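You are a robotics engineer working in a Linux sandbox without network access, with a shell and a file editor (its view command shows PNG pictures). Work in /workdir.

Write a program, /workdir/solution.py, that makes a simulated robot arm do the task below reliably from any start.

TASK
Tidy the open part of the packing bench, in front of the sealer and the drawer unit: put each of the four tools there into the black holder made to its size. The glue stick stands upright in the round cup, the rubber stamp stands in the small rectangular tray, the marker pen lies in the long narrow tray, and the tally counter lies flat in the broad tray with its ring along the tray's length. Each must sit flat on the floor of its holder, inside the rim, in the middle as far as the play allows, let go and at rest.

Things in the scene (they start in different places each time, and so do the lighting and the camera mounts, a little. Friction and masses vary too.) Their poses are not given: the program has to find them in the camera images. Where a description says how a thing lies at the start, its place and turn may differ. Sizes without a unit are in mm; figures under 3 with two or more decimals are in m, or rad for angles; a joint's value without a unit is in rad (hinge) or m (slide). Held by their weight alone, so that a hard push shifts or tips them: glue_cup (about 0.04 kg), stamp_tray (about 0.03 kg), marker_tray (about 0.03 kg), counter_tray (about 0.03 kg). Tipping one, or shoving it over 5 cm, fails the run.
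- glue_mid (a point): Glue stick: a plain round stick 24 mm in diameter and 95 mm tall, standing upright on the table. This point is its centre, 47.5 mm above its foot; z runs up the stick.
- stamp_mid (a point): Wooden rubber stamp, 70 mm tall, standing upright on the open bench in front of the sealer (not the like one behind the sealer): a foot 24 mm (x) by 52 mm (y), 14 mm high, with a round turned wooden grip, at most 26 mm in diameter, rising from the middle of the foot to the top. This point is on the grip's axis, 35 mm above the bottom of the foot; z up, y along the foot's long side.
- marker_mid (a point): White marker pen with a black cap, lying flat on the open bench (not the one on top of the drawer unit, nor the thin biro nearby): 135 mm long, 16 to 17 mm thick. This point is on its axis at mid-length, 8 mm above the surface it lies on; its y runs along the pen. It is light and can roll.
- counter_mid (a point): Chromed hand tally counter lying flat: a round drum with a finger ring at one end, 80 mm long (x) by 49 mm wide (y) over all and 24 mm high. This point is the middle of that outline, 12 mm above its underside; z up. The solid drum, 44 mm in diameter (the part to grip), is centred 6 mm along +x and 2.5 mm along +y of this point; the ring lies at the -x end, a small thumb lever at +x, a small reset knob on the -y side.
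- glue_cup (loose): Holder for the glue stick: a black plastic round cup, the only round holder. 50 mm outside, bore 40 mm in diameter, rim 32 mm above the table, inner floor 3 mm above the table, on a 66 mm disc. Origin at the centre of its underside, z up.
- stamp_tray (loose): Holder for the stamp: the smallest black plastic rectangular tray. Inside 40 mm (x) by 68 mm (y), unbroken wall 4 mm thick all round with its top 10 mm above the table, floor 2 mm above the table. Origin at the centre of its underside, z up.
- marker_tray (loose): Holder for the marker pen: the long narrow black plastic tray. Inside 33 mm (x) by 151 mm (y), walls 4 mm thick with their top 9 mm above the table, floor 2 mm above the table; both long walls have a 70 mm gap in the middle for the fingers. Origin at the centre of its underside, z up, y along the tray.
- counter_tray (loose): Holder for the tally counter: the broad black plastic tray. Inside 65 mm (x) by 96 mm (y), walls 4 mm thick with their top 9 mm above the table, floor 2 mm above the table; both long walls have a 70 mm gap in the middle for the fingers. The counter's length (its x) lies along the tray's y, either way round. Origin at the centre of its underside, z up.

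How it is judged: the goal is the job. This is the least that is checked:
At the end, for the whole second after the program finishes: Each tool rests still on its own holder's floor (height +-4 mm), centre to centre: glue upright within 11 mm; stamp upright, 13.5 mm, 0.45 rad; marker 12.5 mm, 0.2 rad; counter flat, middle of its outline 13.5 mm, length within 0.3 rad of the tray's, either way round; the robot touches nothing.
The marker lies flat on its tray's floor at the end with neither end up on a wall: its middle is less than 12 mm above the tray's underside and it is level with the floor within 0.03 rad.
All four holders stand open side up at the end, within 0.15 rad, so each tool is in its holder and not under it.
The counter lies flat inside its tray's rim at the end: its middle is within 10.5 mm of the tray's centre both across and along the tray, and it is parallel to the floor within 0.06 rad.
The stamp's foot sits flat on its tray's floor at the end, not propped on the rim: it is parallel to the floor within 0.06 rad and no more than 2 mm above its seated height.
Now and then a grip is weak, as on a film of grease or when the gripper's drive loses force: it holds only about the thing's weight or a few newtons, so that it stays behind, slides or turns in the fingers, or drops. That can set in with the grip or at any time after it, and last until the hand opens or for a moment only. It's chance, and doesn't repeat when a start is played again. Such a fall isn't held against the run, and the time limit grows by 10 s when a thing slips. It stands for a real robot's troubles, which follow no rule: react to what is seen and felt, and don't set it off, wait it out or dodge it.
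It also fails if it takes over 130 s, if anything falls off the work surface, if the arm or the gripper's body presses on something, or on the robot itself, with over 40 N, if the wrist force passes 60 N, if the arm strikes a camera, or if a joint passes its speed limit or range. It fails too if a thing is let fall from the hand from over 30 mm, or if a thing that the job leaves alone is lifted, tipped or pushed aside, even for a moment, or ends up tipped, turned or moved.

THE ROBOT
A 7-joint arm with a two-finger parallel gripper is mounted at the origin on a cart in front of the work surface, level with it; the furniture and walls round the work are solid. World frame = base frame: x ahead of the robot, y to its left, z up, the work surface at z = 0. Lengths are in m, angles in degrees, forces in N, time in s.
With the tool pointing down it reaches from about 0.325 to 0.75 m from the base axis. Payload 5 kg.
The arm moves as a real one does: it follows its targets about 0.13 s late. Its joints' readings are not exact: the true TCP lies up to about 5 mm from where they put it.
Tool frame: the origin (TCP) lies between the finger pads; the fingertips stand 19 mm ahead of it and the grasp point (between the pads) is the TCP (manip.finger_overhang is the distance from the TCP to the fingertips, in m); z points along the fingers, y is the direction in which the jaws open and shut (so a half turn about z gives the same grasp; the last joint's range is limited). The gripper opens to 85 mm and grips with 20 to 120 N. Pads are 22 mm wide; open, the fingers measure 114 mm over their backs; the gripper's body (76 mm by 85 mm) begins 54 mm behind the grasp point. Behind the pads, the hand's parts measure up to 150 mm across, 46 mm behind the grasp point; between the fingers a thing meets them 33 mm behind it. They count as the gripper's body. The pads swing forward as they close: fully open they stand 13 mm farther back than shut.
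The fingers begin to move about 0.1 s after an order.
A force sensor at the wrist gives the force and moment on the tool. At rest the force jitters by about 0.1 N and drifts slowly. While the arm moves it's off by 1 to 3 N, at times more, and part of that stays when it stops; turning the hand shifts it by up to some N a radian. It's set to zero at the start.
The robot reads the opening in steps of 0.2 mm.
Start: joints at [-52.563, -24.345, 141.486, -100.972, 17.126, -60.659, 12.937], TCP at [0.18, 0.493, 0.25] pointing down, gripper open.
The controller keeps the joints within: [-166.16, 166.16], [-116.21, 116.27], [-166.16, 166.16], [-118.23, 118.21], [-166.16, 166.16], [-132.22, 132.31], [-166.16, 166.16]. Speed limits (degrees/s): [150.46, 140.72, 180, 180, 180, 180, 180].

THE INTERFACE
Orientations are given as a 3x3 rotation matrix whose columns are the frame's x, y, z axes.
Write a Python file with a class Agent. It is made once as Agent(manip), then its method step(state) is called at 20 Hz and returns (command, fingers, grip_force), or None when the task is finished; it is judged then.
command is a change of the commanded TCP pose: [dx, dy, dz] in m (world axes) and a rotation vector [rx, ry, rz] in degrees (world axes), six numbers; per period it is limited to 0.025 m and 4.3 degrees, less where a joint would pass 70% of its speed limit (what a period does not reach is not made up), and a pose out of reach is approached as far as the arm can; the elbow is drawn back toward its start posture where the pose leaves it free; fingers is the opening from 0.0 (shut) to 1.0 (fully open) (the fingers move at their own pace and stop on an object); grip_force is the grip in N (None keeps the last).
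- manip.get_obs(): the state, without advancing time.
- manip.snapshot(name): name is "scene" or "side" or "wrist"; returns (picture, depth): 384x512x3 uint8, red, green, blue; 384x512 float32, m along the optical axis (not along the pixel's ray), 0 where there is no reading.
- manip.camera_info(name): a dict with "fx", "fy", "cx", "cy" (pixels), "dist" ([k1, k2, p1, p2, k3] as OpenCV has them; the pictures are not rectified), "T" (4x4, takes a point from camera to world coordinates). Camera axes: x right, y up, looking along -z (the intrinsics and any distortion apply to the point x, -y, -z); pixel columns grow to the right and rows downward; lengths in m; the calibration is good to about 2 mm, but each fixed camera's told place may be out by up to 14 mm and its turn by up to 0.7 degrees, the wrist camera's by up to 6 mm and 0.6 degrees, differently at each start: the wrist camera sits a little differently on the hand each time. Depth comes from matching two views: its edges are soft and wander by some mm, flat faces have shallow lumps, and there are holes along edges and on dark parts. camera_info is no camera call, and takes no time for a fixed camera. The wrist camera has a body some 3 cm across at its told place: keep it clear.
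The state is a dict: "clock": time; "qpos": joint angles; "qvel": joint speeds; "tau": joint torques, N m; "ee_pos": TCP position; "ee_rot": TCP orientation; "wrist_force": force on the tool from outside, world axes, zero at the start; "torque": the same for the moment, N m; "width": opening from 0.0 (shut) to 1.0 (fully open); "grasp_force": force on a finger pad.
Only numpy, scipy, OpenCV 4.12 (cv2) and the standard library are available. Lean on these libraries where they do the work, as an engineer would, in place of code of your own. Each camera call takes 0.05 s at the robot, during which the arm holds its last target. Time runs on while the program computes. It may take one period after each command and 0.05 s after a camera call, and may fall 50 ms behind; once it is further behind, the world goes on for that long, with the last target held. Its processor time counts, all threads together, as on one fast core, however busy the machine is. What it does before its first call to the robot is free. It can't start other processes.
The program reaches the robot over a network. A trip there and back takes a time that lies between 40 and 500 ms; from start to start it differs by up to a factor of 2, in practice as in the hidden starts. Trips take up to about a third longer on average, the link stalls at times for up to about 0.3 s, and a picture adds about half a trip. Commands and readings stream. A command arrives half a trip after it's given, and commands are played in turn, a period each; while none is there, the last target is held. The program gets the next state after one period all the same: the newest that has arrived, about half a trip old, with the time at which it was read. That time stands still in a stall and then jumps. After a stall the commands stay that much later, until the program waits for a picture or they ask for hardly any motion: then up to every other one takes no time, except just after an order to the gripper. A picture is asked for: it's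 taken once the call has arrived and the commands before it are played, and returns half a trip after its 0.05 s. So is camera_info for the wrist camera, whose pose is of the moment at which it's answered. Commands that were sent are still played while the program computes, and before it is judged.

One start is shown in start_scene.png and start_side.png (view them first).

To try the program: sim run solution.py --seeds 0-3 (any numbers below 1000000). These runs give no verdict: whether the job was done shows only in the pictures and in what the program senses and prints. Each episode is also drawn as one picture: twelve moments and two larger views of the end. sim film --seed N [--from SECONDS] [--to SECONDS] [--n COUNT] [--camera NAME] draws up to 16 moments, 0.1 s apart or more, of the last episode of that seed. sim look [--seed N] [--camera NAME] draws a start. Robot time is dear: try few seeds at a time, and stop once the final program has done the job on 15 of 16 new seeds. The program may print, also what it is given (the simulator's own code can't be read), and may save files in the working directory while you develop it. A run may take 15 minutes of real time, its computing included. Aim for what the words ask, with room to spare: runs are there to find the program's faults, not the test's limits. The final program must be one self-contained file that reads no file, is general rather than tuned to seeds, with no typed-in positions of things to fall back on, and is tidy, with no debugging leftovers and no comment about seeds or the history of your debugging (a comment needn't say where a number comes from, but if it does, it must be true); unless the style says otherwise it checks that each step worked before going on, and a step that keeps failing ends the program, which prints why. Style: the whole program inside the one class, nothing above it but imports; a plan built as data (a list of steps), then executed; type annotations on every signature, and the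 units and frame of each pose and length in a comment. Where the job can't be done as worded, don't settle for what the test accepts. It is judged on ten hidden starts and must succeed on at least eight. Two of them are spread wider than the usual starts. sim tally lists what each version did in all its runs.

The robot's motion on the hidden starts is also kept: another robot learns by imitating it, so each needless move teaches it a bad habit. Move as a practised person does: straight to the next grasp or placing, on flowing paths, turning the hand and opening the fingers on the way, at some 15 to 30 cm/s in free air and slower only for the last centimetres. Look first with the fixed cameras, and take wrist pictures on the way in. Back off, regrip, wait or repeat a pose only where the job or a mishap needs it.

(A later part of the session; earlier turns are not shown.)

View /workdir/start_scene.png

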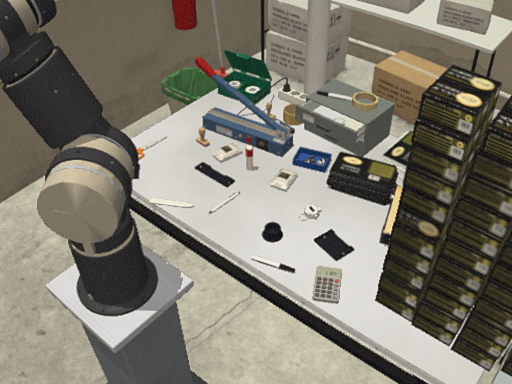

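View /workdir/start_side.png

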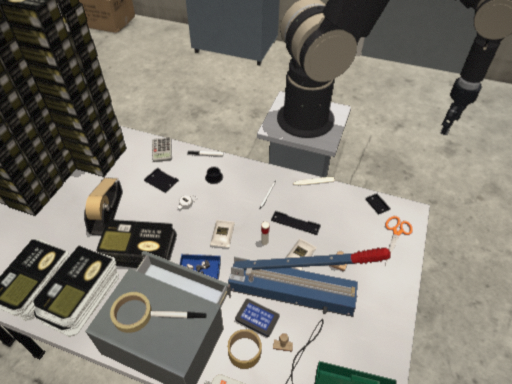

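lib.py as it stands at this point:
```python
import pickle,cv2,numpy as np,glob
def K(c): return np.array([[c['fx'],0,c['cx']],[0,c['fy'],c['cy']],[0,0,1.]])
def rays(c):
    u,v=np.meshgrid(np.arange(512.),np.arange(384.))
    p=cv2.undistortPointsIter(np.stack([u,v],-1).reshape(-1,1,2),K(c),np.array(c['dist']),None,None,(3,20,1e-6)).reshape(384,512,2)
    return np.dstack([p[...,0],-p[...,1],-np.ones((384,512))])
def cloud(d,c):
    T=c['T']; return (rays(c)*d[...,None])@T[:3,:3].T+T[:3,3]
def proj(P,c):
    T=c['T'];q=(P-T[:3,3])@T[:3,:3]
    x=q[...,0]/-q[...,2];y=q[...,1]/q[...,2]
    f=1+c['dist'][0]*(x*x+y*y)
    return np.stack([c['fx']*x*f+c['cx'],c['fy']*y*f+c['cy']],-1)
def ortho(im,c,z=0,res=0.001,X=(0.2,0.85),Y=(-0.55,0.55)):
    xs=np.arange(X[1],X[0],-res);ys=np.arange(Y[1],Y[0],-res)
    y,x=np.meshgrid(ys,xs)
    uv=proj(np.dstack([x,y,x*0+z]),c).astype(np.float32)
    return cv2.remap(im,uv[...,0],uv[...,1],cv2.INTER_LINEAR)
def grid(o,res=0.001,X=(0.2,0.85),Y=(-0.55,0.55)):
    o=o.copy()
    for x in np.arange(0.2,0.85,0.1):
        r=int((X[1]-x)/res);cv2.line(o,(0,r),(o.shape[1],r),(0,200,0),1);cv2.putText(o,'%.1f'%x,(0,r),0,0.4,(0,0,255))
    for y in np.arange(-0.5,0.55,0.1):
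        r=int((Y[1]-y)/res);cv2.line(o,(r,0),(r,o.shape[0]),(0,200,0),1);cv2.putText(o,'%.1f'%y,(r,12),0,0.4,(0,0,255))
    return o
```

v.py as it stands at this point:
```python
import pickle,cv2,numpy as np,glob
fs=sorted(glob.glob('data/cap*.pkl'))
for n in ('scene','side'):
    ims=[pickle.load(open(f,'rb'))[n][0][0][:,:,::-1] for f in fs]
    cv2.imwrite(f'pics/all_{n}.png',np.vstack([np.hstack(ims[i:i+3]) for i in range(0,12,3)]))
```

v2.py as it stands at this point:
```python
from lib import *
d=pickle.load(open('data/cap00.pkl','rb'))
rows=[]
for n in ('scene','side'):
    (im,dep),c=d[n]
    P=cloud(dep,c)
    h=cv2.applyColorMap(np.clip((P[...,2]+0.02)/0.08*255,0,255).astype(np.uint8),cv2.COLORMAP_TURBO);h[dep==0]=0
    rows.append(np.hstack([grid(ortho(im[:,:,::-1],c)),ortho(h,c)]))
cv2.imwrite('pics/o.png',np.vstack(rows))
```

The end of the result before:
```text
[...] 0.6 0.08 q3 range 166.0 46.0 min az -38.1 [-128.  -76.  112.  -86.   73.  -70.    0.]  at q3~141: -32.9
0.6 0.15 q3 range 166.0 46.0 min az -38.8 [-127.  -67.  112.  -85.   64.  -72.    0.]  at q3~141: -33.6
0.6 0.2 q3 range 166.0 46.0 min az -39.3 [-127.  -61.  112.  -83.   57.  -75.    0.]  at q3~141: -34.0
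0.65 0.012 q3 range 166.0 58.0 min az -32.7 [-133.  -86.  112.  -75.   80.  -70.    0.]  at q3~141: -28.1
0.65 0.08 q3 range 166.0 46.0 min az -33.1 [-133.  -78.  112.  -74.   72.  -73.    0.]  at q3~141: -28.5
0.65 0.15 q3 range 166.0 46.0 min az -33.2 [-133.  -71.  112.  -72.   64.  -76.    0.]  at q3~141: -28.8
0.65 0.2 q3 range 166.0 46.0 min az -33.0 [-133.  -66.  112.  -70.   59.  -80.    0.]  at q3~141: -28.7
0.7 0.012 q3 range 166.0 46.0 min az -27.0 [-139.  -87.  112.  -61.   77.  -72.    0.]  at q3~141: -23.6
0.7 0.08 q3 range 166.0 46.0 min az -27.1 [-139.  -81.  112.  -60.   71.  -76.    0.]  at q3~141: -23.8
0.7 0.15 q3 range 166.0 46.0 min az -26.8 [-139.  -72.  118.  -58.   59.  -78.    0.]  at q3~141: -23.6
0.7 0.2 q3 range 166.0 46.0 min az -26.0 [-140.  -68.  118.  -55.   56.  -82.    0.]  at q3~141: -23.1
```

```bash
cd /workdir; cat > fing.py <<'E'
from lib import *
np.set_printoptions(precision=1,suppress=True,linewidth=160)
fs=sorted(glob.glob('data/cap*.pkl'));ims=[]
import matplotlib; matplotlib.use('Agg')
E
python3 fing.py; cat > fing.py <<'E'
from lib import *
np.set_printoptions(precision=1,suppress=True,linewidth=160)
fs=sorted(glob.glob('data/cap*.pkl'));ims=[]
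def scat(P,a,b,ra,rb,s=5,col=None):
    o=np.full((int((rb[1]-rb[0])*s),int((ra[1]-ra[0])*s),3),255,np.uint8)
    for v in range(int(np.ceil(ra[0]/10))*10,ra[1],10): cv2.line(o,(int((v-ra[0])*s),0),(int((v-ra[0])*s),9999),(200,200,200) if v else (0,0,255));cv2.putText(o,str(v),(int((v-ra[0])*s),10),0,.35,(0,0,0))
    for v in range(int(np.ceil(rb[0]/10))*10,rb[1],10): cv2.line(o,(0,int((rb[1]-v)*s)),(9999,int((rb[1]-v)*s)),(200,200,200) if v else (0,0,255));cv2.putText(o,str(v),(0,int((rb[1]-v)*s)),0,.35,(0,0,0))
    u=((P[:,a]-ra[0])*s).astype(int);v=((rb[1]-P[:,b])*s).astype(int);k=(u>=0)&(v>=0)&(u<o.shape[1])&(v<o.shape[0])
    o[v[k],u[k]]=0 if col is None else col[k]
    return o
if __name__=='__main__':
  for i,f in enumerate(fs):
    d=pickle.load(open(f,'rb'));(im,dep),c=d['wrist'];st=d['st']
    P=(cloud(dep,c)-st['ee_pos'])@st['ee_rot']*1000
    H=np.eye(4);H[:3,:3]=st['ee_rot'];H[:3,3]=st['ee_pos'];X=np.linalg.inv(H)@c['T']
    m=(dep>0)&(dep<.2);m=cv2.erode(m.astype(np.uint8),np.ones((3,3)))>0
    Q=P[m];out=[]
    for sg in (1,-1):
        q=Q[Q[:,1]*sg>0];tip=np.percentile(q[:,2],99.7);t=q[(q[:,2]>tip-20)]
        out+=[tip,np.percentile(t[:,0],80),np.percentile(t[:,1]*sg,15)*sg]
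    print(i,X[:3,3]*1000,round(c['fx']),round(c['cx']),round(c['cy']),np.array(out),st['width'])
    if i<2:
        ims.append(np.hstack([scat(Q,1,2,(-80,80),(-60,20)),scat(Q,0,2,(-30,40),(-60,20)),scat(Q,1,0,(-80,80),(-40,40))]))
        ims.append(cv2.resize(np.hstack([(im[250:,:,::-1]/255.)**.5*255,cv2.applyColorMap(np.clip((dep[250:]-.08)/.09*255,0,255).astype(np.uint8),cv2.COLORMAP_TURBO)]).astype(np.uint8),(1950,256)))
  cv2.imwrite('pics/o.png',np.vstack(ims))
E
python3 fing.py
```

View /workdir/pics/o.png

```text
0 [  81.6  -12.4 -123.1] 359 252 194 [  4.7   7.1  45.3   1.9   7.3 -40. ] 1.0009484777517563
1 [  81.6  -12.4 -123.1] 359 252 194 [  2.9  10.7  43.5   0.9  11.3 -41.7] 1.0009484777517563
2 [  81.6  -12.4 -123.1] 359 252 194 [  6.    5.4  43.9   3.2   6.3 -41.3] 1.0009484777517563
3 [  81.6  -12.4 -123.1] 359 252 194 [  3.    8.6  39.1   0.6   8.6 -46.1] 1.0009484777517563
4 [  81.6  -12.4 -123.1] 359 252 194 [  8.5  11.1  43.1   5.4  11.3 -41.9] 1.0009484777517563
5 [  81.6  -12.4 -123.1] 359 252 194 [  7.4  14.   44.6   4.5  14.9 -40.5] 1.0009484777517563
6 [  81.6  -12.4 -123.1] 359 252 194 [  0.4  10.   45.3  -1.5  10.4 -40.3] 1.0009484777517563
7 [  81.6  -12.4 -123.1] 359 252 194 [  5.   10.4  41.5   2.8  10.3 -43.8] 1.0009484777517563
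8 [  81.6  -12.4 -123.1] 359 252 194 [  2.    8.6  41.    0.9   9.5 -44.2] 1.0009484777517563
9 [  81.6  -12.4 -123.1] 359 252 194 [  8.3   6.2  39.7   6.8   6.7 -46. ] 1.0009484777517563
10 [  81.6  -12.4 -123.1] 359 252 194 [  4.1  10.3  45.6   0.1  10.9 -39.7] 1.0009484777517563
11 [  81.6  -12.4 -123.1] 359 252 194 [  7.5   5.1  44.9   5.9   5.6 -40.5] 1.0009484777517563
Traceback (most recent call last):
  File "/workdir/fing.py", line 4, in <module>
    import matplotlib; matplotlib.use('Agg')
    ^^^^^^^^^^^^^^^^^
ModuleNotFoundError: No module named 'matplotlib'
```

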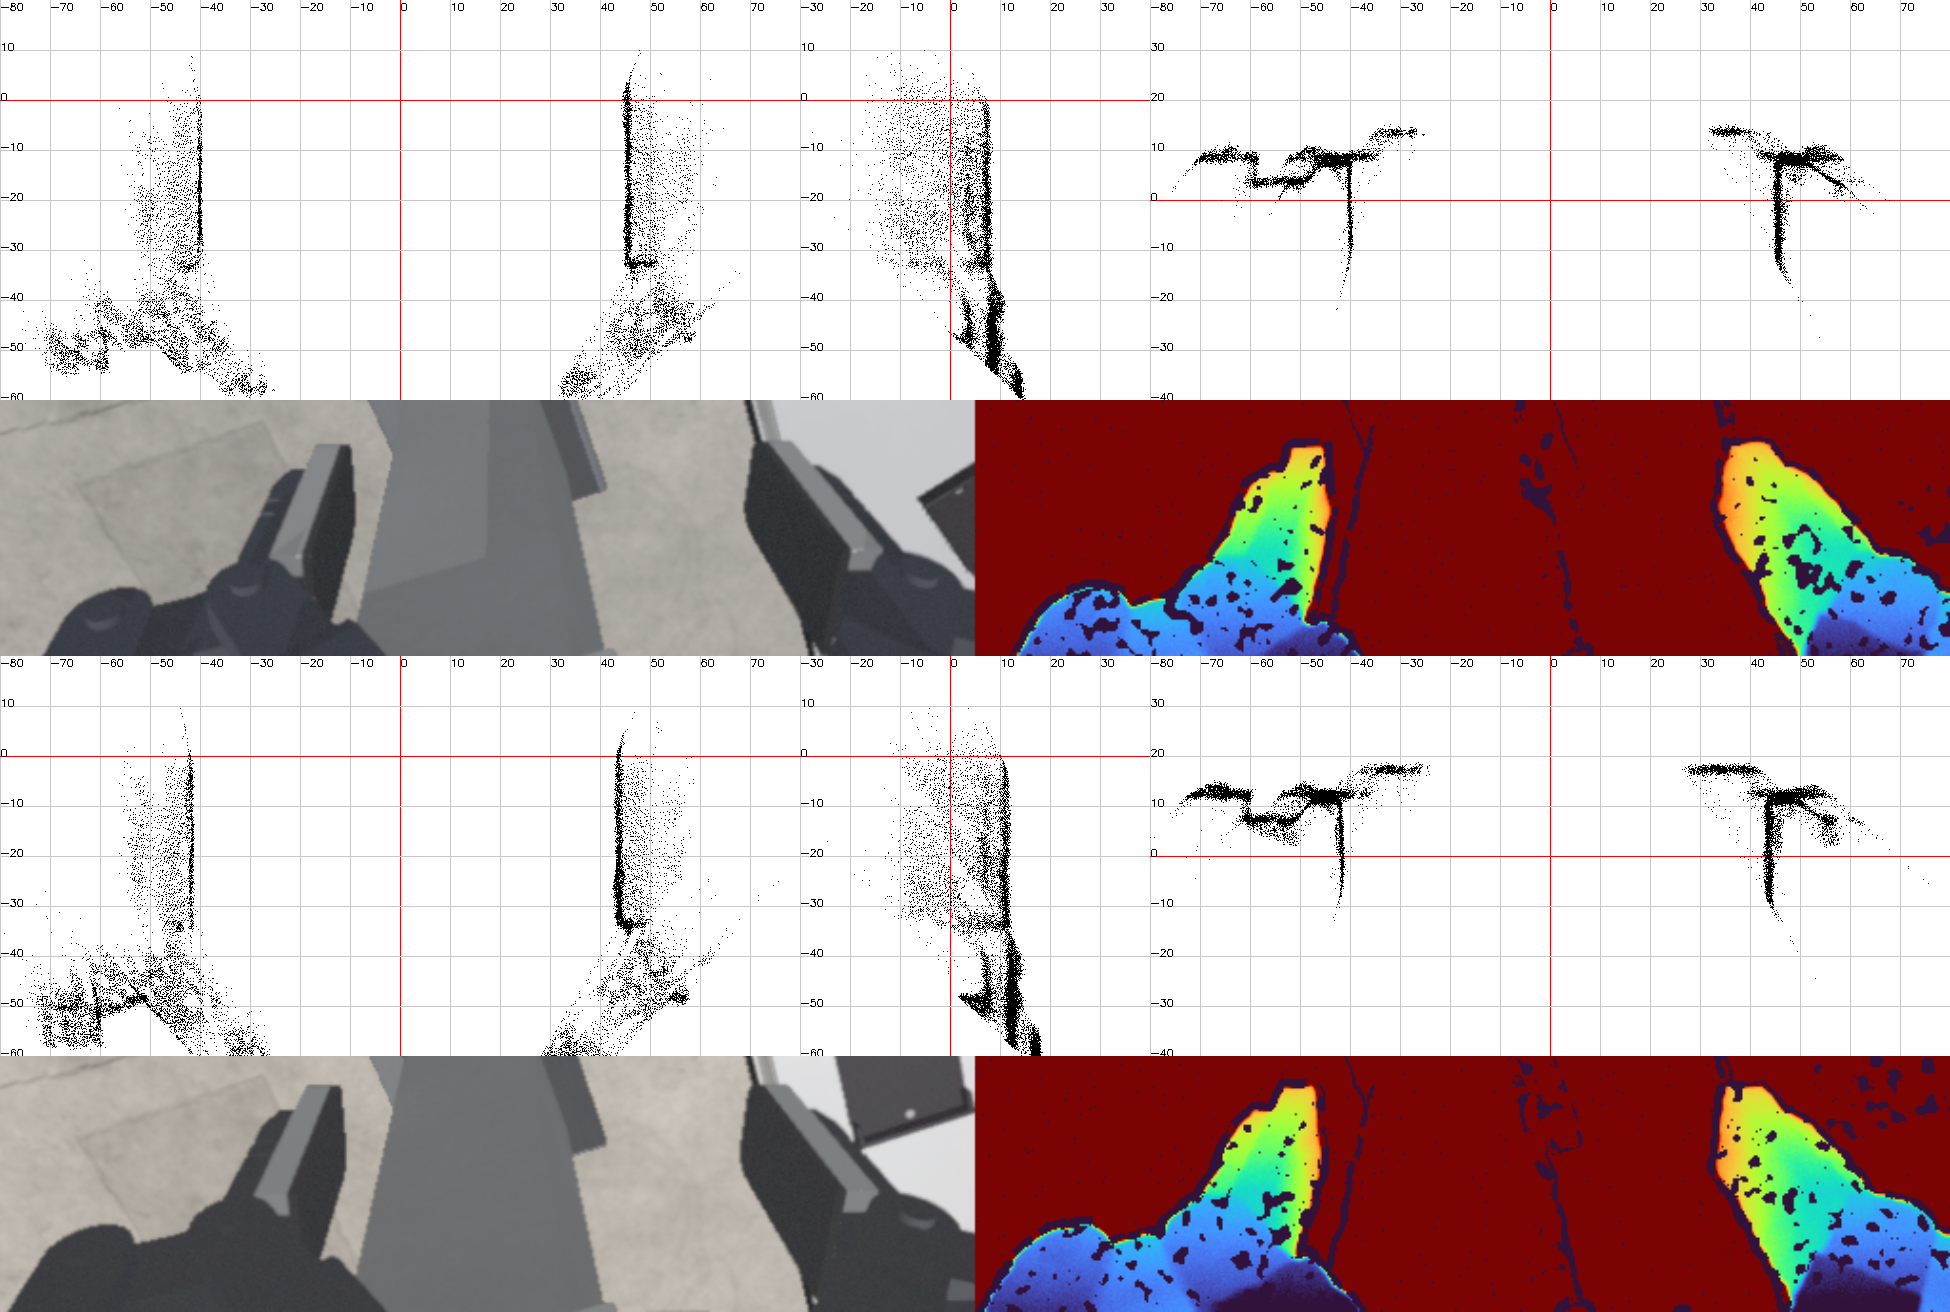

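```bash
cd /workdir; cat > shp.py <<'E'
from lib import *
from fing import scat
from scipy.optimize import least_squares
np.set_printoptions(precision=2,suppress=True,linewidth=160)
for f in sorted(glob.glob('data/cap*.pkl')):
    d=pickle.load(open(f,'rb'));(im,dep),c=d['wrist'];st=d['st']
    Q=((cloud(dep,c)-st['ee_pos'])@st['ee_rot']*1000)[(dep>0)&(dep<.2)];e=np.zeros(3)
    for w in (7,3,1.5):
        q=Q-e;x,y,z=q.T;a=np.abs(y)
        face=(np.abs(a-42.7)<w)&(x<6)&(x>-5)&(z>-25)&(z<-8)
        e[1]+=(np.median(y[face&(y>0)])+np.median(y[face&(y<0)]))/2
        side=(np.abs(a-46)<2)&(np.abs(x-11)<w)&(z>-25)&(z<-8)
        e[0]+=np.median(x[side])-11
        step=(np.abs(a-46)<2)&(x>2)&(x<9)&(np.abs(z+31.75)<w)
        e[2]+=np.median(z[step])+31.75
    print(e,face.sum(),side.sum(),step.sum())
    if f.endswith('00.pkl'): e0=e
log,pics=pickle.load(open('data/ex0.pkl','rb'))
def world(i):
    (im,dep),c,a,b,e=pics[i]
    P=cloud(dep,c)-e['ee_rot']@e0/1000
    m=(dep>0)&(np.abs(P[...,2])<.012)
    for th in (.004,.002,.001):
        A=np.c_[P[m][:,:2]-e['ee_pos'][:2],np.ones(m.sum())];co=np.linalg.lstsq(A,P[m][:,2],rcond=None)[0]
        r=P[...,2]-(P[...,:2]-e['ee_pos'][:2])@co[:2]-co[2];m=(dep>0)&(np.abs(r)<th)
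    print(i,'tilt in hand',np.degrees(np.r_[co[:2],0]@e['ee_rot']),'z',co[2]*1000,'std',r[m].std()*1000)
    P[...,2]=r
    return P*1000,im[:,:,::-1],dep
for i in range(1,10): world(i)
rows=[]
for i,ctr in ((2,(575,305)),(1,(575,305)),(6,(462,-118)),(7,(462,-118)),(7,(392,-208)),(9,(490,-445))):
    P,im,dep=world(i);P=P-[*ctr,0];m=(dep>0)&(np.hypot(P[...,0],P[...,1])<(80 if i==9 else 60))&(P[...,2]>1.2)&(P[...,2]<105)
    Q=P[m];top=Q[Q[:,2]>Q[:,2].max()-(8 if i>2 else 5)];c0=(top.max(0)+top.min(0))[:2]/2
    if i==9:c0=Q[:,:2].mean(0)
    Q=Q-[*c0,0];col=cv2.applyColorMap(np.clip(Q[:,2]*9,0,255).astype(np.uint8)[:,None],cv2.COLORMAP_TURBO)[:,0]
    print(i,c0+ctr)
    rr=np.c_[np.hypot(Q[:,0],Q[:,1]),Q[:,2]]
    rows.append(np.hstack([scat(Q,0,1,(-65,65),(-55,55),5,col),scat(rr,0,1,(0,70),(-5,105),5,im[m])]))
cv2.imwrite('pics/o.png',np.vstack([np.hstack(rows[i:i+2]) for i in (0,2,4)]))
E
python3 shp.py
```

View /workdir/pics/o.png

```text
[-3.54  2.79 -1.3 ] 877 636 162
[ 0.09  1.05 -2.41] 895 666 195
[-4.79  1.38  0.44] 739 632 145
[-2.32 -3.32 -0.95] 805 702 132
[0.56 0.84 5.1 ] 808 565 159
[3.69 2.2  2.84] 809 589 174
[-0.48  2.61 -3.72] 952 693 215
[-0.35 -1.09 -1.17] 902 636 180
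[-1.81 -1.49 -1.31] 768 674 182
[-4.44 -2.97  3.41] 829 574 150
[-0.19  3.02 -1.45] 897 641 149
[-5.55  2.33  2.07] 798 641 162
1 tilt in hand [-0.48 -0.68 -0.  ] z -0.6893989944089547 std 0.501864906620849
2 tilt in hand [-0.27 -0.83 -0.  ] z -0.3020296657685507 std 0.48930763559746826
3 tilt in hand [-0.28 -0.69  0.  ] z 0.6589101995026921 std 0.5098689914029044
4 tilt in hand [-0.32 -0.52  0.  ] z 0.3131195903896602 std 0.5093753585861653
5 tilt in hand [-0.27 -0.47  0.  ] z 0.4597358964400074 std 0.501619646241889
6 tilt in hand [-0.27 -0.62 -0.  ] z 0.40227833082920744 std 0.5092339336393982
7 tilt in hand [-0.27 -0.44  0.  ] z 0.02067627543796025 std 0.50515696311989
8 tilt in hand [-0.08 -0.26  0.  ] z -0.5834142848897296 std 0.5040615827704157
9 tilt in hand [-0.05 -0.52  0.02] z 0.569110034662047 std 0.5040673064474808
2 tilt in hand [-0.27 -0.83 -0.  ] z -0.3020296657685507 std 0.48930763559746826
2 [565.25 308.95]
1 tilt in hand [-0.48 -0.68 -0.  ] z -0.6893989944089547 std 0.501864906620849
1 [573.15 290.6 ]
6 tilt in hand [-0.27 -0.62 -0.  ] z 0.40227833082920744 std 0.5092339336393982
6 [ 460.46 -126.63]
7 tilt in hand [-0.27 -0.44  0.  ] z 0.02067627543796025 std 0.50515696311989
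7 [ 426.16 -122.95]
7 tilt in hand [-0.27 -0.44  0.  ] z 0.02067627543796025 std 0.50515696311989
7 [ 391.2 -214.3]
9 tilt in hand [-0.05 -0.52  0.02] z 0.569110034662047 std 0.5040673064474808
9 [ 473.73 -453.39]
```

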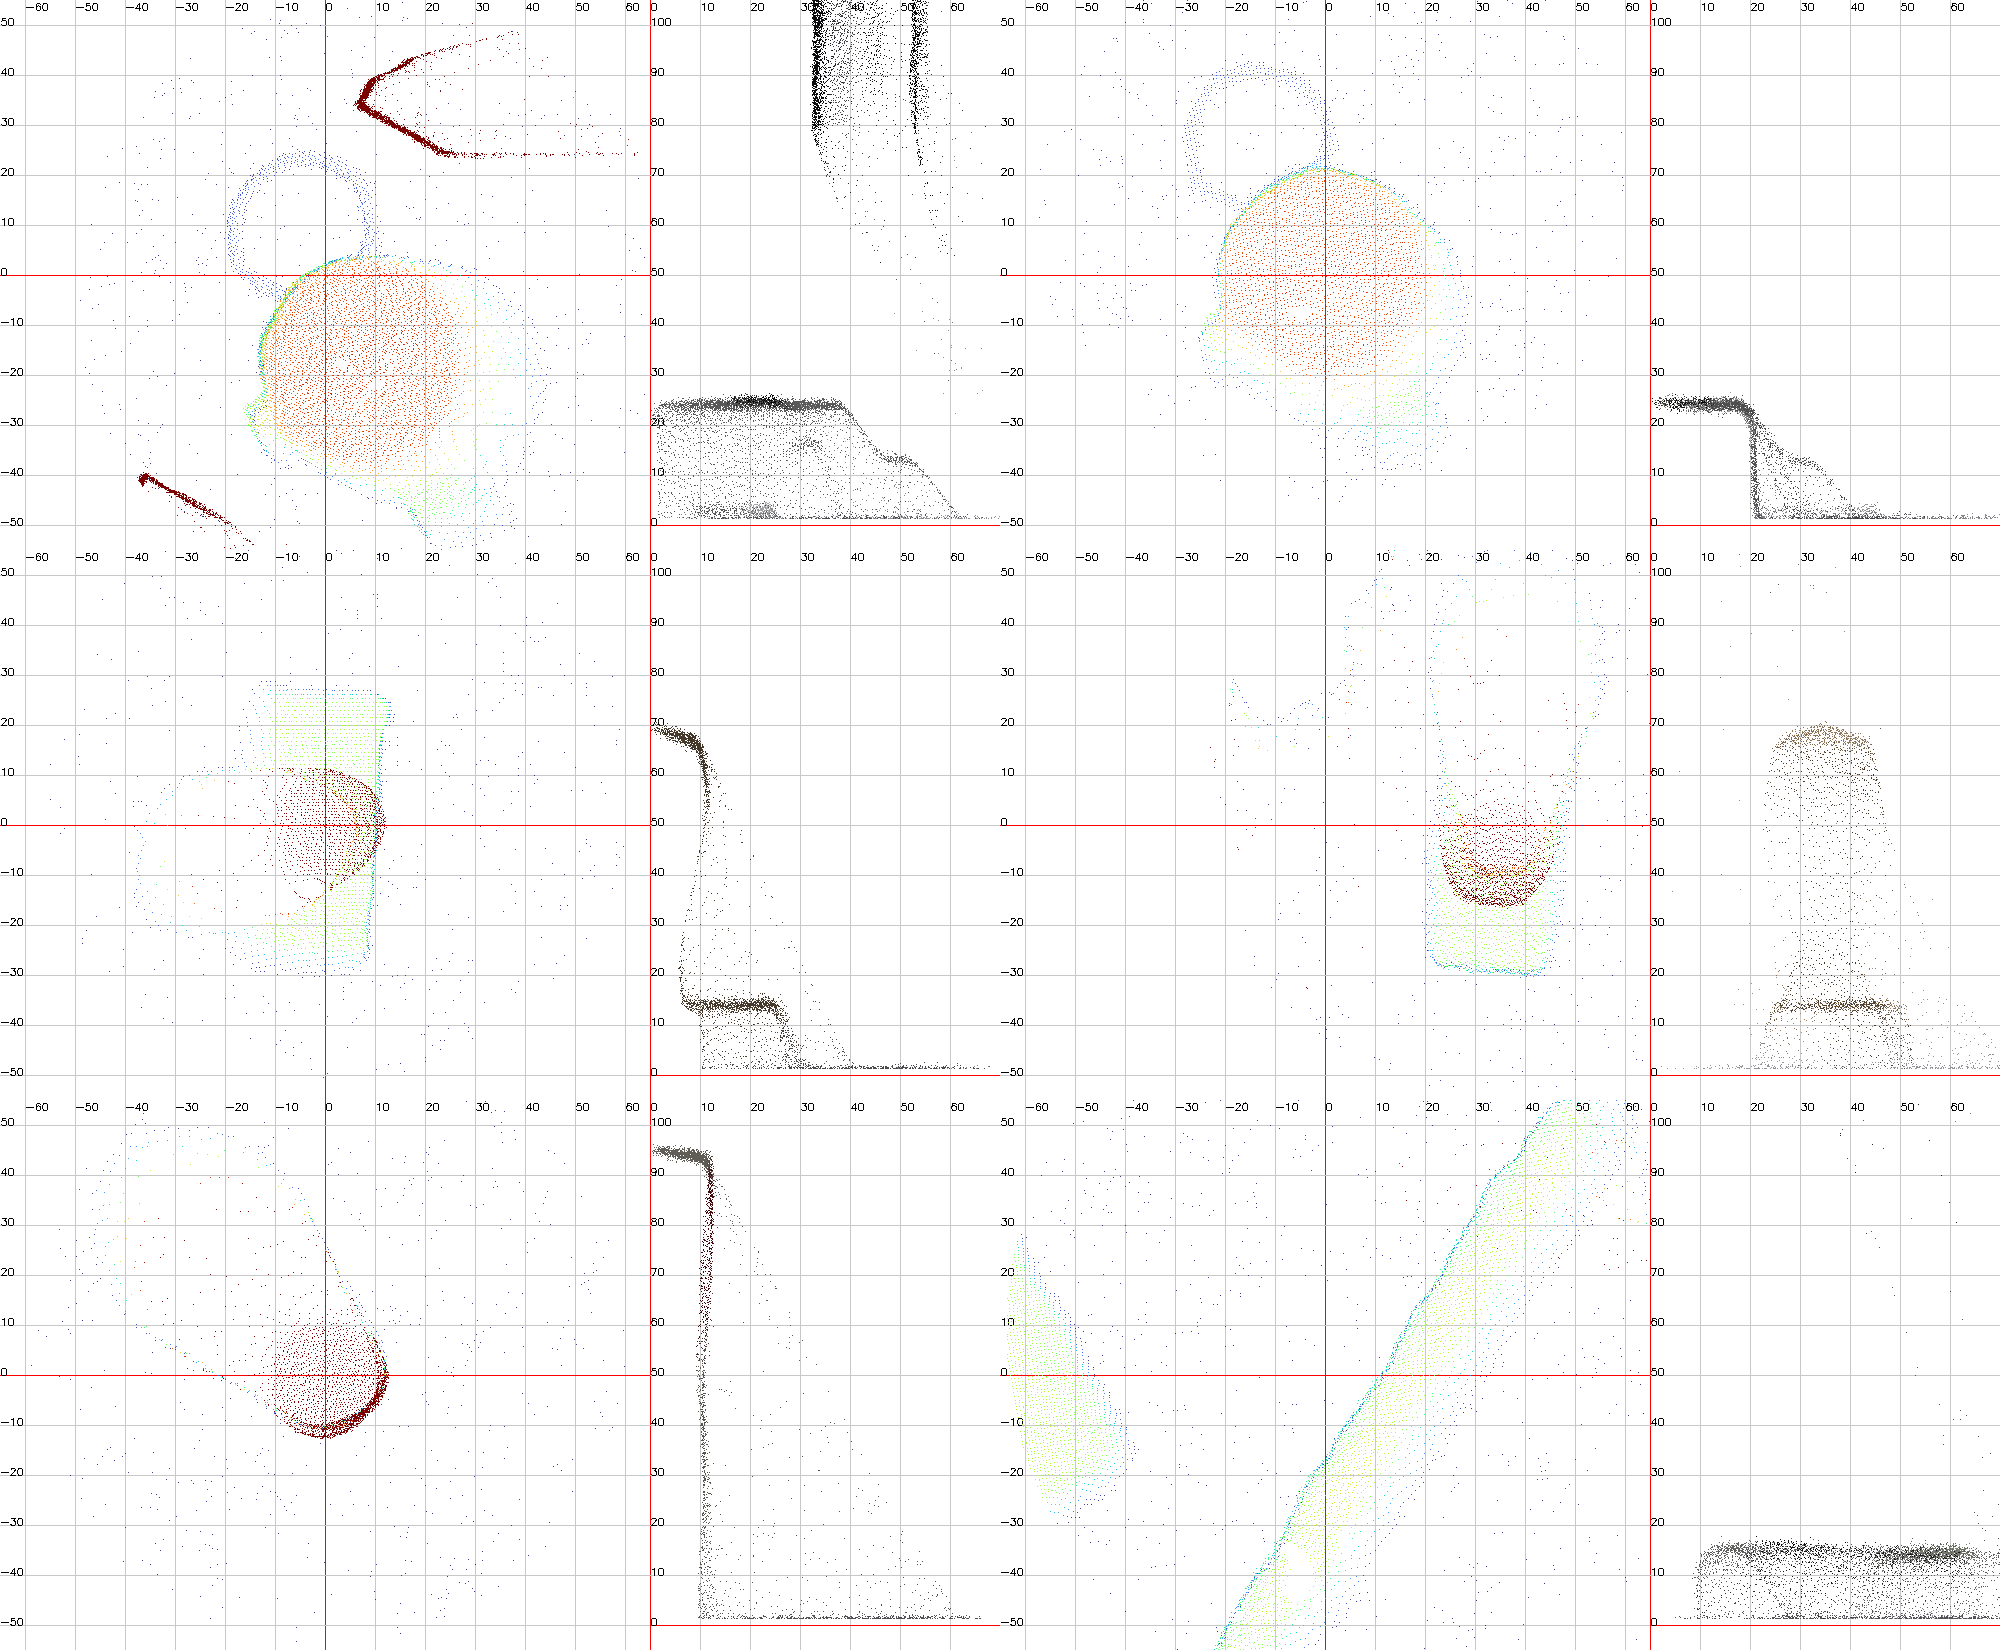

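```bash
cd /workdir; cat > solution.py <<'E'
import itertools
from dataclasses import dataclass, field
from typing import Any, Callable, Generator, NamedTuple, Optional

import cv2
import numpy as np
from scipy import ndimage
from scipy.interpolate import BSpline
from scipy.optimize import least_squares
from scipy.spatial.transform import Rotation


class Agent:
    """Puts the glue stick, stamp, marker and tally counter into their holders.

    The fixed cameras give the rough layout. The wrist camera then measures each tool on the
    way in, the holder and the tool in the hand on the way to the holder, and the result as
    the fingers let go.

    Lengths are in m and angles in rad unless a comment says otherwise. A pose is a 4x4 matrix.
    Frames:
      world   the robot's base frame, z = 0 on the bench as last measured
      hand    origin at the TCP, z along the fingers, y across the jaws, x toward the camera
      tool    origin at the tool's middle, axes as in the task
      holder  origin at the centre of the holder's underside, z up, y along a tray
    """

    # Yields one TCP pose change per period: m and degrees, world axes.
    Motion = Generator[np.ndarray, None, Any]

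    class Setback(Exception):
        """A step did not work; the message says why."""

    class Step(NamedTuple):
        action: str
        tool: str

    @dataclass
    class Holder:
        outline: list[tuple[float, float, float, float]]  # (z, half x, half y, corner radius), m
        floor: float                                      # inner floor above the bench, m
        gap: float                                        # half the gap in the long walls, m
        pose: Optional[np.ndarray] = None                 # holder in world

    @dataclass
    class Tool:
        name: str
        holder: "Agent.Holder"
        width: float                 # across the jaws, m
        grip: np.ndarray             # point to grip, tool frame, m
        jaws: np.ndarray             # directions the jaws may close along, tool frame
        tip_gap: float               # fingertips above the tool's lowest point, m
        axis: Optional[int]          # tool axis it is round about, if any
        rests: np.ndarray            # ways it can lie on the bench: rotations, tool in world
        seats: np.ndarray            # ways it may sit in its holder: rotations, tool in holder
        distance: np.ndarray = field(init=False)  # signed distance to its surface, m; 1 mm voxels
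        skin: np.ndarray = field(init=False)      # points on its surface, tool frame, m
        pose: Optional[np.ndarray] = None         # tool in world

    @dataclass
    class View:
        lens: dict[str, Any]         # intrinsics, from camera_info
        camera: np.ndarray           # camera in world
        rgb: np.ndarray
        points: np.ndarray           # per pixel, world, m
        valid: np.ndarray            # pixels with a depth reading
        sharp: np.ndarray            # ... that is not smeared over an edge
        hand: Optional[np.ndarray] = None     # hand in world (wrist pictures)
        fingers: Optional[np.ndarray] = None  # pixels that show the hand (wrist pictures)
        dark: Optional[np.ndarray] = None     # pixels of black plastic

    PERIOD = 0.05            # s
    TRIES = 5                # per tool
    GRIP_FORCE = 25.0        # N
    BUMP_FORCE = 12.0        # N, upward: ends a descent
    STROKE = 0.085           # full opening, m
    FAST, SLOW = 0.28, 0.04  # TCP speed in free air and at the end of a descent, m/s
    ACCELERATION = 0.8       # m/s^2
    TURN_RATE = 1.25         # rad/s
    RELEASE_GAP = 0.001      # tool above its holder's floor when let go, m
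    UP = np.array([0.0, 0.0, 1.0])

    # The arm's links, m, fitted to its joint and TCP readings: lengths and sideways offsets.
    SHOULDER_HEIGHT, UPPER_ARM, FOREARM, WRIST_TO_TCP = 0.3626, 0.4212, 0.3402, 0.3539
    SHOULDER_OFFSET, ELBOW_OFFSET, WRIST_OFFSET = 0.1105, -0.0957, -0.0692
    INNER_REACH = 0.46       # least distance of the wrist from the base axis in transit, m
    OUTER_REACH = 0.77       # things farther from the base axis are not part of the job, m

    # Top-down maps: world x and y of cell (0, 0) and cell size, m; rows run along x.
    MAP_ORIGIN, CELL, MAP_SHAPE = np.array([0.2, -0.7]), 0.004, (190, 340)

    def __init__(self, manip: Any) -> None:
        cv2.setNumThreads(1)
        self.manip = manip
        self.tools = self._catalogue()
        self.stencils = self._stencils()
        self.rays: dict[str, np.ndarray] = {}    # per camera and pixel: point at depth 1 m
        self.relief = np.zeros(self.MAP_SHAPE, np.float32)  # height of obstacles, world, m
        self.state: dict[str, Any] = {}
        self.target = np.eye(4)                  # commanded hand in world
        self.bench_z = 0.0                       # bench height by the joint readings, m
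        self.opening = self.STROKE               # commanded, m
        self.lens: dict[str, Any] = {}           # wrist camera intrinsics
        self.mount = np.eye(4)                   # wrist camera in hand
        self.exit = np.zeros(3)                  # straight way out from here, world, m
        self.grasp = np.eye(4)                   # chosen grasp: hand in world
        self.held = np.eye(4)                    # tool in hand
        self.program = self._run()

    def step(self, state: dict[str, Any]) -> Optional[tuple[np.ndarray, float, float]]:
        self.state = state
        command = next(self.program, None)
        return None if command is None else (command, self.opening / self.STROKE, self.GRIP_FORCE)

    # ------------------------------------------------------------------ the plan

    def _run(self) -> Motion:
        """Builds the plan and executes it. A setback restarts the steps of that tool."""
        actions = {"approach": self._approach, "pick": self._pick,
                   "carry": self._carry, "place": self._place}
        self.target = self._measured_hand()
        try:
            self._survey()
            self._calibrate_wrist_camera()
        except self.Setback as why:
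            print(f"Stopped before moving: {why}.")
            return
        plan = [self.Step(action, name) for name in self._order() for action in actions]
        setbacks = dict.fromkeys(self.tools, 0)
        index = 0
        while index < len(plan):
            action, name = plan[index]
            try:
                yield from actions[action](self.tools[name])
                index += 1
            except self.Setback as why:
                setbacks[name] += 1
                print(f"{self.state['clock']:.1f} s: {action} {name}: {why}.")
                if setbacks[name] == self.TRIES:
                    print(f"Stopped: the {name} failed {self.TRIES} times.")
                    break
                index = plan.index(self.Step("approach", name))
        else:
            print("All four tools are in their holders.")
        yield from self._move(self._shifted(self.target, self.exit + 0.03 * self.UP))

    def _order(self) -> tuple[str, ...]:
        """The order with the shortest empty travel and no work right beside a tall tool."""
        def cost(order: tuple[str, ...]) -> float:  # m
            here, total = self.target[:2, 3], 0.0
            tall = {name: self.tools[name].pose[:2, 3] for name in ("glue", "stamp")}
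            for name in order:
                start, end = self.tools[name].pose[:2, 3], self.tools[name].holder.pose[:2, 3]
                total += np.linalg.norm(start - here)
                for other, site in itertools.product(tall.keys() - {name}, (start, end)):
                    total += 20 * max(0.0, 0.11 - np.linalg.norm(tall[other] - site))
                if name in tall:
                    tall[name] = end
                here = end
            return total
        return min(itertools.permutations(self.tools), key=cost)

    # ------------------------------------------------------------------ the steps

    def _approach(self, tool: Tool) -> Motion:
        """Moves over the tool, measures it and chooses the grasp."""
        self._erase(tool, margin=0.03)
        grasp = self._choose_grasp(tool)
        lookout = self._lookout(grasp, self._way_out(tool, grasp) + 0.06 * self.UP)
        yield from self._move(lookout, opening=tool.width + 0.022)
        view = yield from self._look()
        if not self._find_tool(tool, view):
            view = yield from self._search(tool.pose, tool, self._find_tool)
        self._map(view, tool, tool.pose)
        self.grasp = self._choose_grasp(tool)

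    def _pick(self, tool: Tool) -> Motion:
        """Descends round the tool and closes on it."""
        yield from self._move(self.grasp, entry=self._way_out(tool, self.grasp))
        self.opening = 0.0
        yield from self._wait_for_fingers()
        if abs(self._width() - tool.width) > 0.008:
            closed_to = self._width()
            yield from self._let_go(tool)
            raise self.Setback(f"the fingers closed to {closed_to * 1000:.0f} mm")
        self.held = np.linalg.inv(self.grasp) @ tool.pose
        self.exit = np.linalg.norm(self.exit) * self.UP

    def _carry(self, tool: Tool) -> Motion:
        """Takes the tool over its holder and measures both."""
        rise = self._rim_depth(tool) + 0.065 * self.UP
        yield from self._move(self._lookout(self._choose_placing(tool), rise, tool), load=tool)
        view = yield from self._look()
        if not self._find_in_hand(tool, view):
            yield from self._let_go(tool)
            raise self.Setback("it is not in the hand")
        if not self._find_holder(tool, view):
            view = yield from self._search(tool.holder.pose, tool, self._spot_holder, load=tool)
        self._map(view, tool, view.hand @ self.held)

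    def _place(self, tool: Tool) -> Motion:
        """Lowers the tool into its holder, lets go and checks how it sits."""
        yield from self._move(self._choose_placing(tool), entry=self._rim_depth(tool), load=tool)
        tool.pose = self.target @ self.held
        yield from self._let_go(tool)
        self.exit = self._way_out(tool, self.target)
        view = yield from self._look(settle=0)
        fault = self._seat_fault(tool, view)
        if fault:
            raise self.Setback(fault)
        self._paint(self.relief, self._apply(tool.pose, tool.skin))

    def _search(self, lost: np.ndarray, tool: Tool, find: Callable[[Tool, View], bool],
                load: Optional[Tool] = None) -> Motion:
        """Looks from higher up, first where the thing was (`lost`, world), then along the bench.

        Returns the view in which `find` succeeded.
        """
        bearings = np.radians([35, 15, -5, -25])
        spots = [0.56 * np.array([np.cos(b), np.sin(b)]) for b in bearings]  # world x, y
        spots = [spots[i] for i in np.argsort(np.linalg.norm(spots - lost[:2, 3], axis=1))]
        for spot in [np.clip(lost[:2, 3], [0.45, -0.28], [0.58, 0.35])] + spots:
            facing = self._hand_rotation(np.array([0.0, 0.0, np.arctan2(spot[1], spot[0])]))
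            yield from self._move(self._pose(facing, np.append(spot, 0.25)), load=load)
            view = yield from self._look()
            if find(tool, view):
                return view
        raise self.Setback("a search of the bench did not find it")

    def _let_go(self, tool: Tool) -> Motion:
        """Opens the fingers just clear of the tool."""
        self.opening = min(max(self._width(), tool.width) + 0.016, self.STROKE)
        yield from self._wait_for_fingers()

    def _wait_for_fingers(self) -> Motion:
        """Holds still until the fingers reach their opening or bear on something."""
        widths = [self._width()]
        for _ in range(30):
            yield np.zeros(6)
            widths.append(self._width())
            bearing = (self.opening == 0 and self.state["grasp_force"] > 0.4 * self.GRIP_FORCE
                       and abs(widths[-1] - widths[-2]) < 0.0005)
            if bearing or abs(widths[-1] - self.opening) < 0.004:
                return

    # ------------------------------------------------------------------ motion

    def _move(self, goal: np.ndarray, entry: Optional[np.ndarray] = None,
              opening: Optional[float] = None, load: Optional[Tool] = None) -> Motion:
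        """Moves the hand to `goal` (world) on one smooth path.

        It leaves straight along self.exit and, given `entry` (world, m), comes in straight and
        slowly from goal + entry. The fingers go to `opening` (m) once they are clear.
        """
        start, way_out = self.target[:3, 3].copy(), np.linalg.norm(self.exit)
        path = self._timed(self._route(goal, entry, load), slow_end=entry is not None)
        self.exit = np.zeros(3)
        calm = self.state["wrist_force"][2]
        for pose in path:
            yield self._command(pose)
            if opening is not None and np.linalg.norm(pose[:3, 3] - start) >= way_out:
                self.opening = opening
            if load is not None and self._width() < 0.4 * load.width:
                yield from self._lose(load)
            if entry is not None:
                push = self.state["wrist_force"][2] - calm
                if push > self.BUMP_FORCE:
                    yield from self._yield_to_contact()
                    break
                calm += 0.15 * push
        if entry is not None:
            self.exit = entry

    def _lose(self, tool: Tool) -> Motion:
        """The fingers have shut on nothing: notes where the tool must have left them."""
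        tool.pose[:2, 3] = (self._measured_hand() @ self.held)[:2, 3]
        self.exit = 0.02 * self.UP
        yield np.zeros(6)
        raise self.Setback("it slipped out of the fingers")

    def _yield_to_contact(self) -> Motion:
        """Takes the target back to where the hand is, so that it stops pressing."""
        yield self._command(self._shifted(self._measured_hand(), 0.001 * self.UP))

    def _command(self, pose: np.ndarray) -> np.ndarray:
        """The command that takes the target to `pose` (hand in world)."""
        turn = Rotation.from_matrix(pose[:3, :3] @ self.target[:3, :3].T).as_rotvec(degrees=True)
        shift = pose[:3, 3] - self.target[:3, 3]
        self.target = pose.copy()
        return np.concatenate([shift, turn])

    def _route(self, goal: np.ndarray, entry: Optional[np.ndarray],
               load: Optional[Tool]) -> np.ndarray:
        """Closely spaced hand poses (world) to `goal`, arched over whatever is in the way."""
        start, end = self.target[:3, 3], goal[:3, 3]
        first, last = start + self.exit, end if entry is None else end + entry
        across = (last - first) * [1, 1, 0]
        outward = (first + last) * [1, 1, 0] / np.linalg.norm((first + last)[:2])
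        attitudes = self._attitude(np.stack([self.target, goal]))
        climb = bow = 0.0
        for _ in range(12):
            if np.linalg.norm(across) > 0.1:
                level = (first[2] + last[2]) / 2 if first[2] > 0.2 else max(first[2], last[2])
                via = [first + share * across + bow * outward * 4 * share * (1 - share)
                       for share in (0.03 if self.exit.any() else 0.2, 0.5, 0.85)]
                via = [np.append(point[:2], level + climb) for point in via]
                if entry is not None:
                    via[-1][:2] = last[:2]
            elif entry is not None:
                via = [np.append(last[:2], max(last[2] + 0.005, (first[2] + last[2]) / 2))]
            else:
                via = [np.append((first + 0.3 * across)[:2], max(first[2], last[2]))]
            corners = np.array([start, first, *via, last, end])
            corners = corners[np.append(True, np.abs(np.diff(corners, axis=0)).sum(1) > 1e-6)]
            if len(corners) < 3:
                corners = np.linspace(start, end + 1e-6, 3)
            knots = np.concatenate([[0, 0], np.linspace(0, 1, len(corners) - 1), [1, 1]])
            points = BSpline(knots, corners, 2)(np.linspace(0, 1, 120))
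            along = self._arc_length(points)
            free_from = 0.8 * np.linalg.norm(self.exit)
            free_to = max(along[-1] - 0.8 * np.linalg.norm(end - last), free_from + 1e-6)
            share = np.clip((along - free_from) / (free_to - free_from), 0, 1)
            eased = 0.5 * share + 0.5 * share ** 2 * (3 - 2 * share)
            turning = attitudes[0] + np.outer(eased, attitudes[1] - attitudes[0])
            poses = self._pose(self._hand_rotation(turning), points)
            middle = poses[(share > 0.1) & (share < 0.9)][::3]
            if np.linalg.norm(across) <= 0.1 or not len(middle):
                break
            radii = np.linalg.norm(self._wrist(np.concatenate([middle, poses[[0, -1]]]))[:, :2], axis=1)
            cramped = min(self.INNER_REACH, radii[-2:].min()) - radii.min()
            low = self._overlap(middle, self._hull(self.opening, load), 0.02).max() + 0.025
            if cramped < 0.003 and (low <= 0 or climb >= 0.1):
                break
            bow += max(cramped, 0.0) * 1.3
            climb += np.clip(low, 0.01, 0.03) if low > 0 and climb < 0.1 else 0.0
        return poses

    def _timed(self, poses: np.ndarray, slow_end: bool) -> np.ndarray:
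        """Resamples a route to one pose per period within the speed and acceleration limits."""
        points, turns = poses[:, :3, 3], Rotation.from_matrix(poses[:, :3, :3])
        lever = self.FAST / self.TURN_RATE  # m of path that one rad of turning counts as
        strides = np.linalg.norm(np.diff(points, axis=0), axis=1)
        steps = np.maximum(strides, lever * (turns[1:] * turns[:-1].inv()).magnitude()) + 1e-9
        along = np.append(0, np.cumsum(steps))
        left = along[-1] - along
        speed = np.minimum(self.FAST, np.sqrt(2 * self.ACCELERATION * np.minimum(along, left)))
        if slow_end:
            speed = np.minimum(speed, self.SLOW + 4.0 * np.maximum(left - 0.004, 0))
        times = np.append(0, np.cumsum(2 * steps / (speed[1:] + speed[:-1])))
        ticks = np.arange(0, times[-1] + 2 * self.PERIOD, self.PERIOD)
        rows = np.column_stack([points, self._attitude(poses)])
        rows[:, 5] = np.unwrap(rows[:, 5])
        rows = np.column_stack([np.interp(ticks, times, column) for column in rows.T])
        rows = ndimage.uniform_filter1d(rows, 3, axis=0, mode="nearest")
        return self._pose(self._hand_rotation(rows[:, 3:]), rows[:, :3])

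    def _lookout(self, goal: np.ndarray, rise: np.ndarray, load: Optional[Tool] = None) -> np.ndarray:
        """The hand pose (world) on the way in to `goal` from which the camera sees what is there.

        `rise` is the offset above the goal, world, m. The pose lies short of the goal, but never
        so that the fingers or the load hide it.
        """
        back = (self.target[:3, 3] - goal[:3, 3]) * [1, 1, 0]
        back *= min(1.0, 0.04 / max(np.linalg.norm(back), 1e-6))
        toward_camera = goal[:3, 0] * [1, 1, 0]
        back -= max(back @ toward_camera, 0.0) * toward_camera
        options = np.array([self._shifted(goal, rise + share * back + lift * self.UP)
                            for lift in np.arange(0, 0.09, 0.015) for share in (1.0, 0.0)])
        cost = (self._arm_cost(options)[0] + 0.05 * np.arange(len(options))
                + 50 * np.maximum(self._overlap(options, self._hull(self.STROKE, load), 0.02) + 0.02, 0))
        return options[cost.argmin()]

    def _way_out(self, tool: Tool, hand: np.ndarray) -> np.ndarray:
        """Offset (world, m) that takes the open fingers of `hand` (world) clear above the tool."""
        top = self._apply(tool.pose, tool.skin)[:, 2].max()
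        tips = self._apply(hand, self._fingertips(tool.width))[:, 2].min()
        direction = self.UP - hand[:3, 2]
        return direction / direction[2] * (max(top - tips, 0.0) + 0.01)

    def _rim_depth(self, tool: Tool) -> np.ndarray:
        """Offset (world, m) that lifts a seated tool clear of its holder's rim."""
        return (tool.holder.outline[-1][0] + 0.01) * self.UP

    # ------------------------------------------------------------------ choosing grasps

    def _choose_grasp(self, tool: Tool) -> np.ndarray:
        """The hand pose (world) that best suits both picking the tool up and seating it."""
        grasps = self._grasps(tool)
        cost, rolls = self._pose_cost(grasps, tool.width + 0.022)
        cost += self._turn_cost(self.target, grasps)
        best = np.argsort(cost)[:150]
        grasps, cost = grasps[best], cost[best]
        placings = self._seats(tool)[None] @ (np.linalg.inv(tool.pose) @ grasps)[:, None]
        placing_cost = self._pose_cost(placings.reshape(-1, 4, 4), tool.width + 0.016)[0]
        placing_cost = placing_cost.reshape(placings.shape[:2])
        placing_cost += 0.5 * self._turn_cost(grasps[:, None], placings)
        return grasps[(cost + placing_cost.min(1)).argmin()]

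    def _choose_placing(self, tool: Tool) -> np.ndarray:
        """The hand pose (world) that seats the tool as it is now held."""
        placings = self._seats(tool) @ np.linalg.inv(self.held)
        cost = self._pose_cost(placings, tool.width + 0.016)[0] + self._turn_cost(self.target, placings)
        return placings[cost.argmin()]

    def _grasps(self, tool: Tool) -> np.ndarray:
        """Hand poses (world) that grip the tool, upright or leaning about the jaws' axis."""
        jaws = tool.jaws @ tool.pose[:3, :3].T
        jaws = jaws[np.abs(jaws[:, 2]) < 0.3]
        if not len(jaws):
            raise self.Setback("it lies so that the fingers cannot get round it")
        level = np.cross(jaws, -self.UP)
        level /= np.linalg.norm(level, axis=1, keepdims=True)
        upright = np.stack([level, jaws, np.cross(level, jaws)], axis=2)
        leans = Rotation.from_euler("y", np.arange(-60, 61, 5), degrees=True).as_matrix()
        turns = (upright[:, None] @ leans[None]).reshape(-1, 3, 3)
        grip = self._apply(tool.pose, tool.grip)
        bottom = max(self._apply(tool.pose, tool.skin)[:, 2].min(), 0.0)
        tips = grip[2] + (turns[:, 2] @ self._fingertips(tool.width).T).min(1)
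        back = np.maximum(bottom + tool.tip_gap - tips, 0) / -turns[:, 2, 2]
        return self._pose(turns, grip - back[:, None] * turns[:, :, 2])

    def _seats(self, tool: Tool) -> np.ndarray:
        """Tool poses (world) at which it may be let go in the middle of its holder."""
        heights = tool.holder.floor + self.RELEASE_GAP - (tool.seats[:, 2] @ tool.skin.T).min(1)
        return tool.holder.pose @ self._pose(tool.seats, np.outer(heights, self.UP))

    def _pose_cost(self, hands: np.ndarray, opening: float) -> tuple[np.ndarray, np.ndarray]:
        """Cost of working at each hand pose (world): lean, strain on the arm, nearness to things."""
        lean = np.arccos(np.clip(-hands[:, 2, 2], -1, 1))
        cost = np.full(len(hands), 1000.0) + lean
        usable = lean < np.radians(66)
        hands, hull = hands[usable], self._hull(opening)
        strain, rolls = self._arm_cost(hands)
        lowest = (hands[:, 2, :3] @ hull.T).min(1) + hands[:, 2, 3]
        cost[usable] = (strain + 1.5 * lean[usable] + 4 * lean[usable] ** 2
                        + 10 * np.abs(hands[:, 2, 1]) ** 2
                        + 3000 * np.maximum(0.002 - lowest, 0)
                        + 500 * np.maximum(self._overlap(hands, hull, 0.008), 0)
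                        + 30 * np.maximum(self._overlap(hands, hull, 0.024), 0))
        return cost, rolls

    def _turn_cost(self, start: np.ndarray, end: np.ndarray) -> np.ndarray:
        """Cost of turning the hand between poses (world)."""
        return 0.6 * np.linalg.norm(self._attitude(end) - self._attitude(start), axis=-1)

    def _arm_cost(self, hands: np.ndarray) -> tuple[np.ndarray, np.ndarray]:
        """How hard each hand pose (world) is for the arm.

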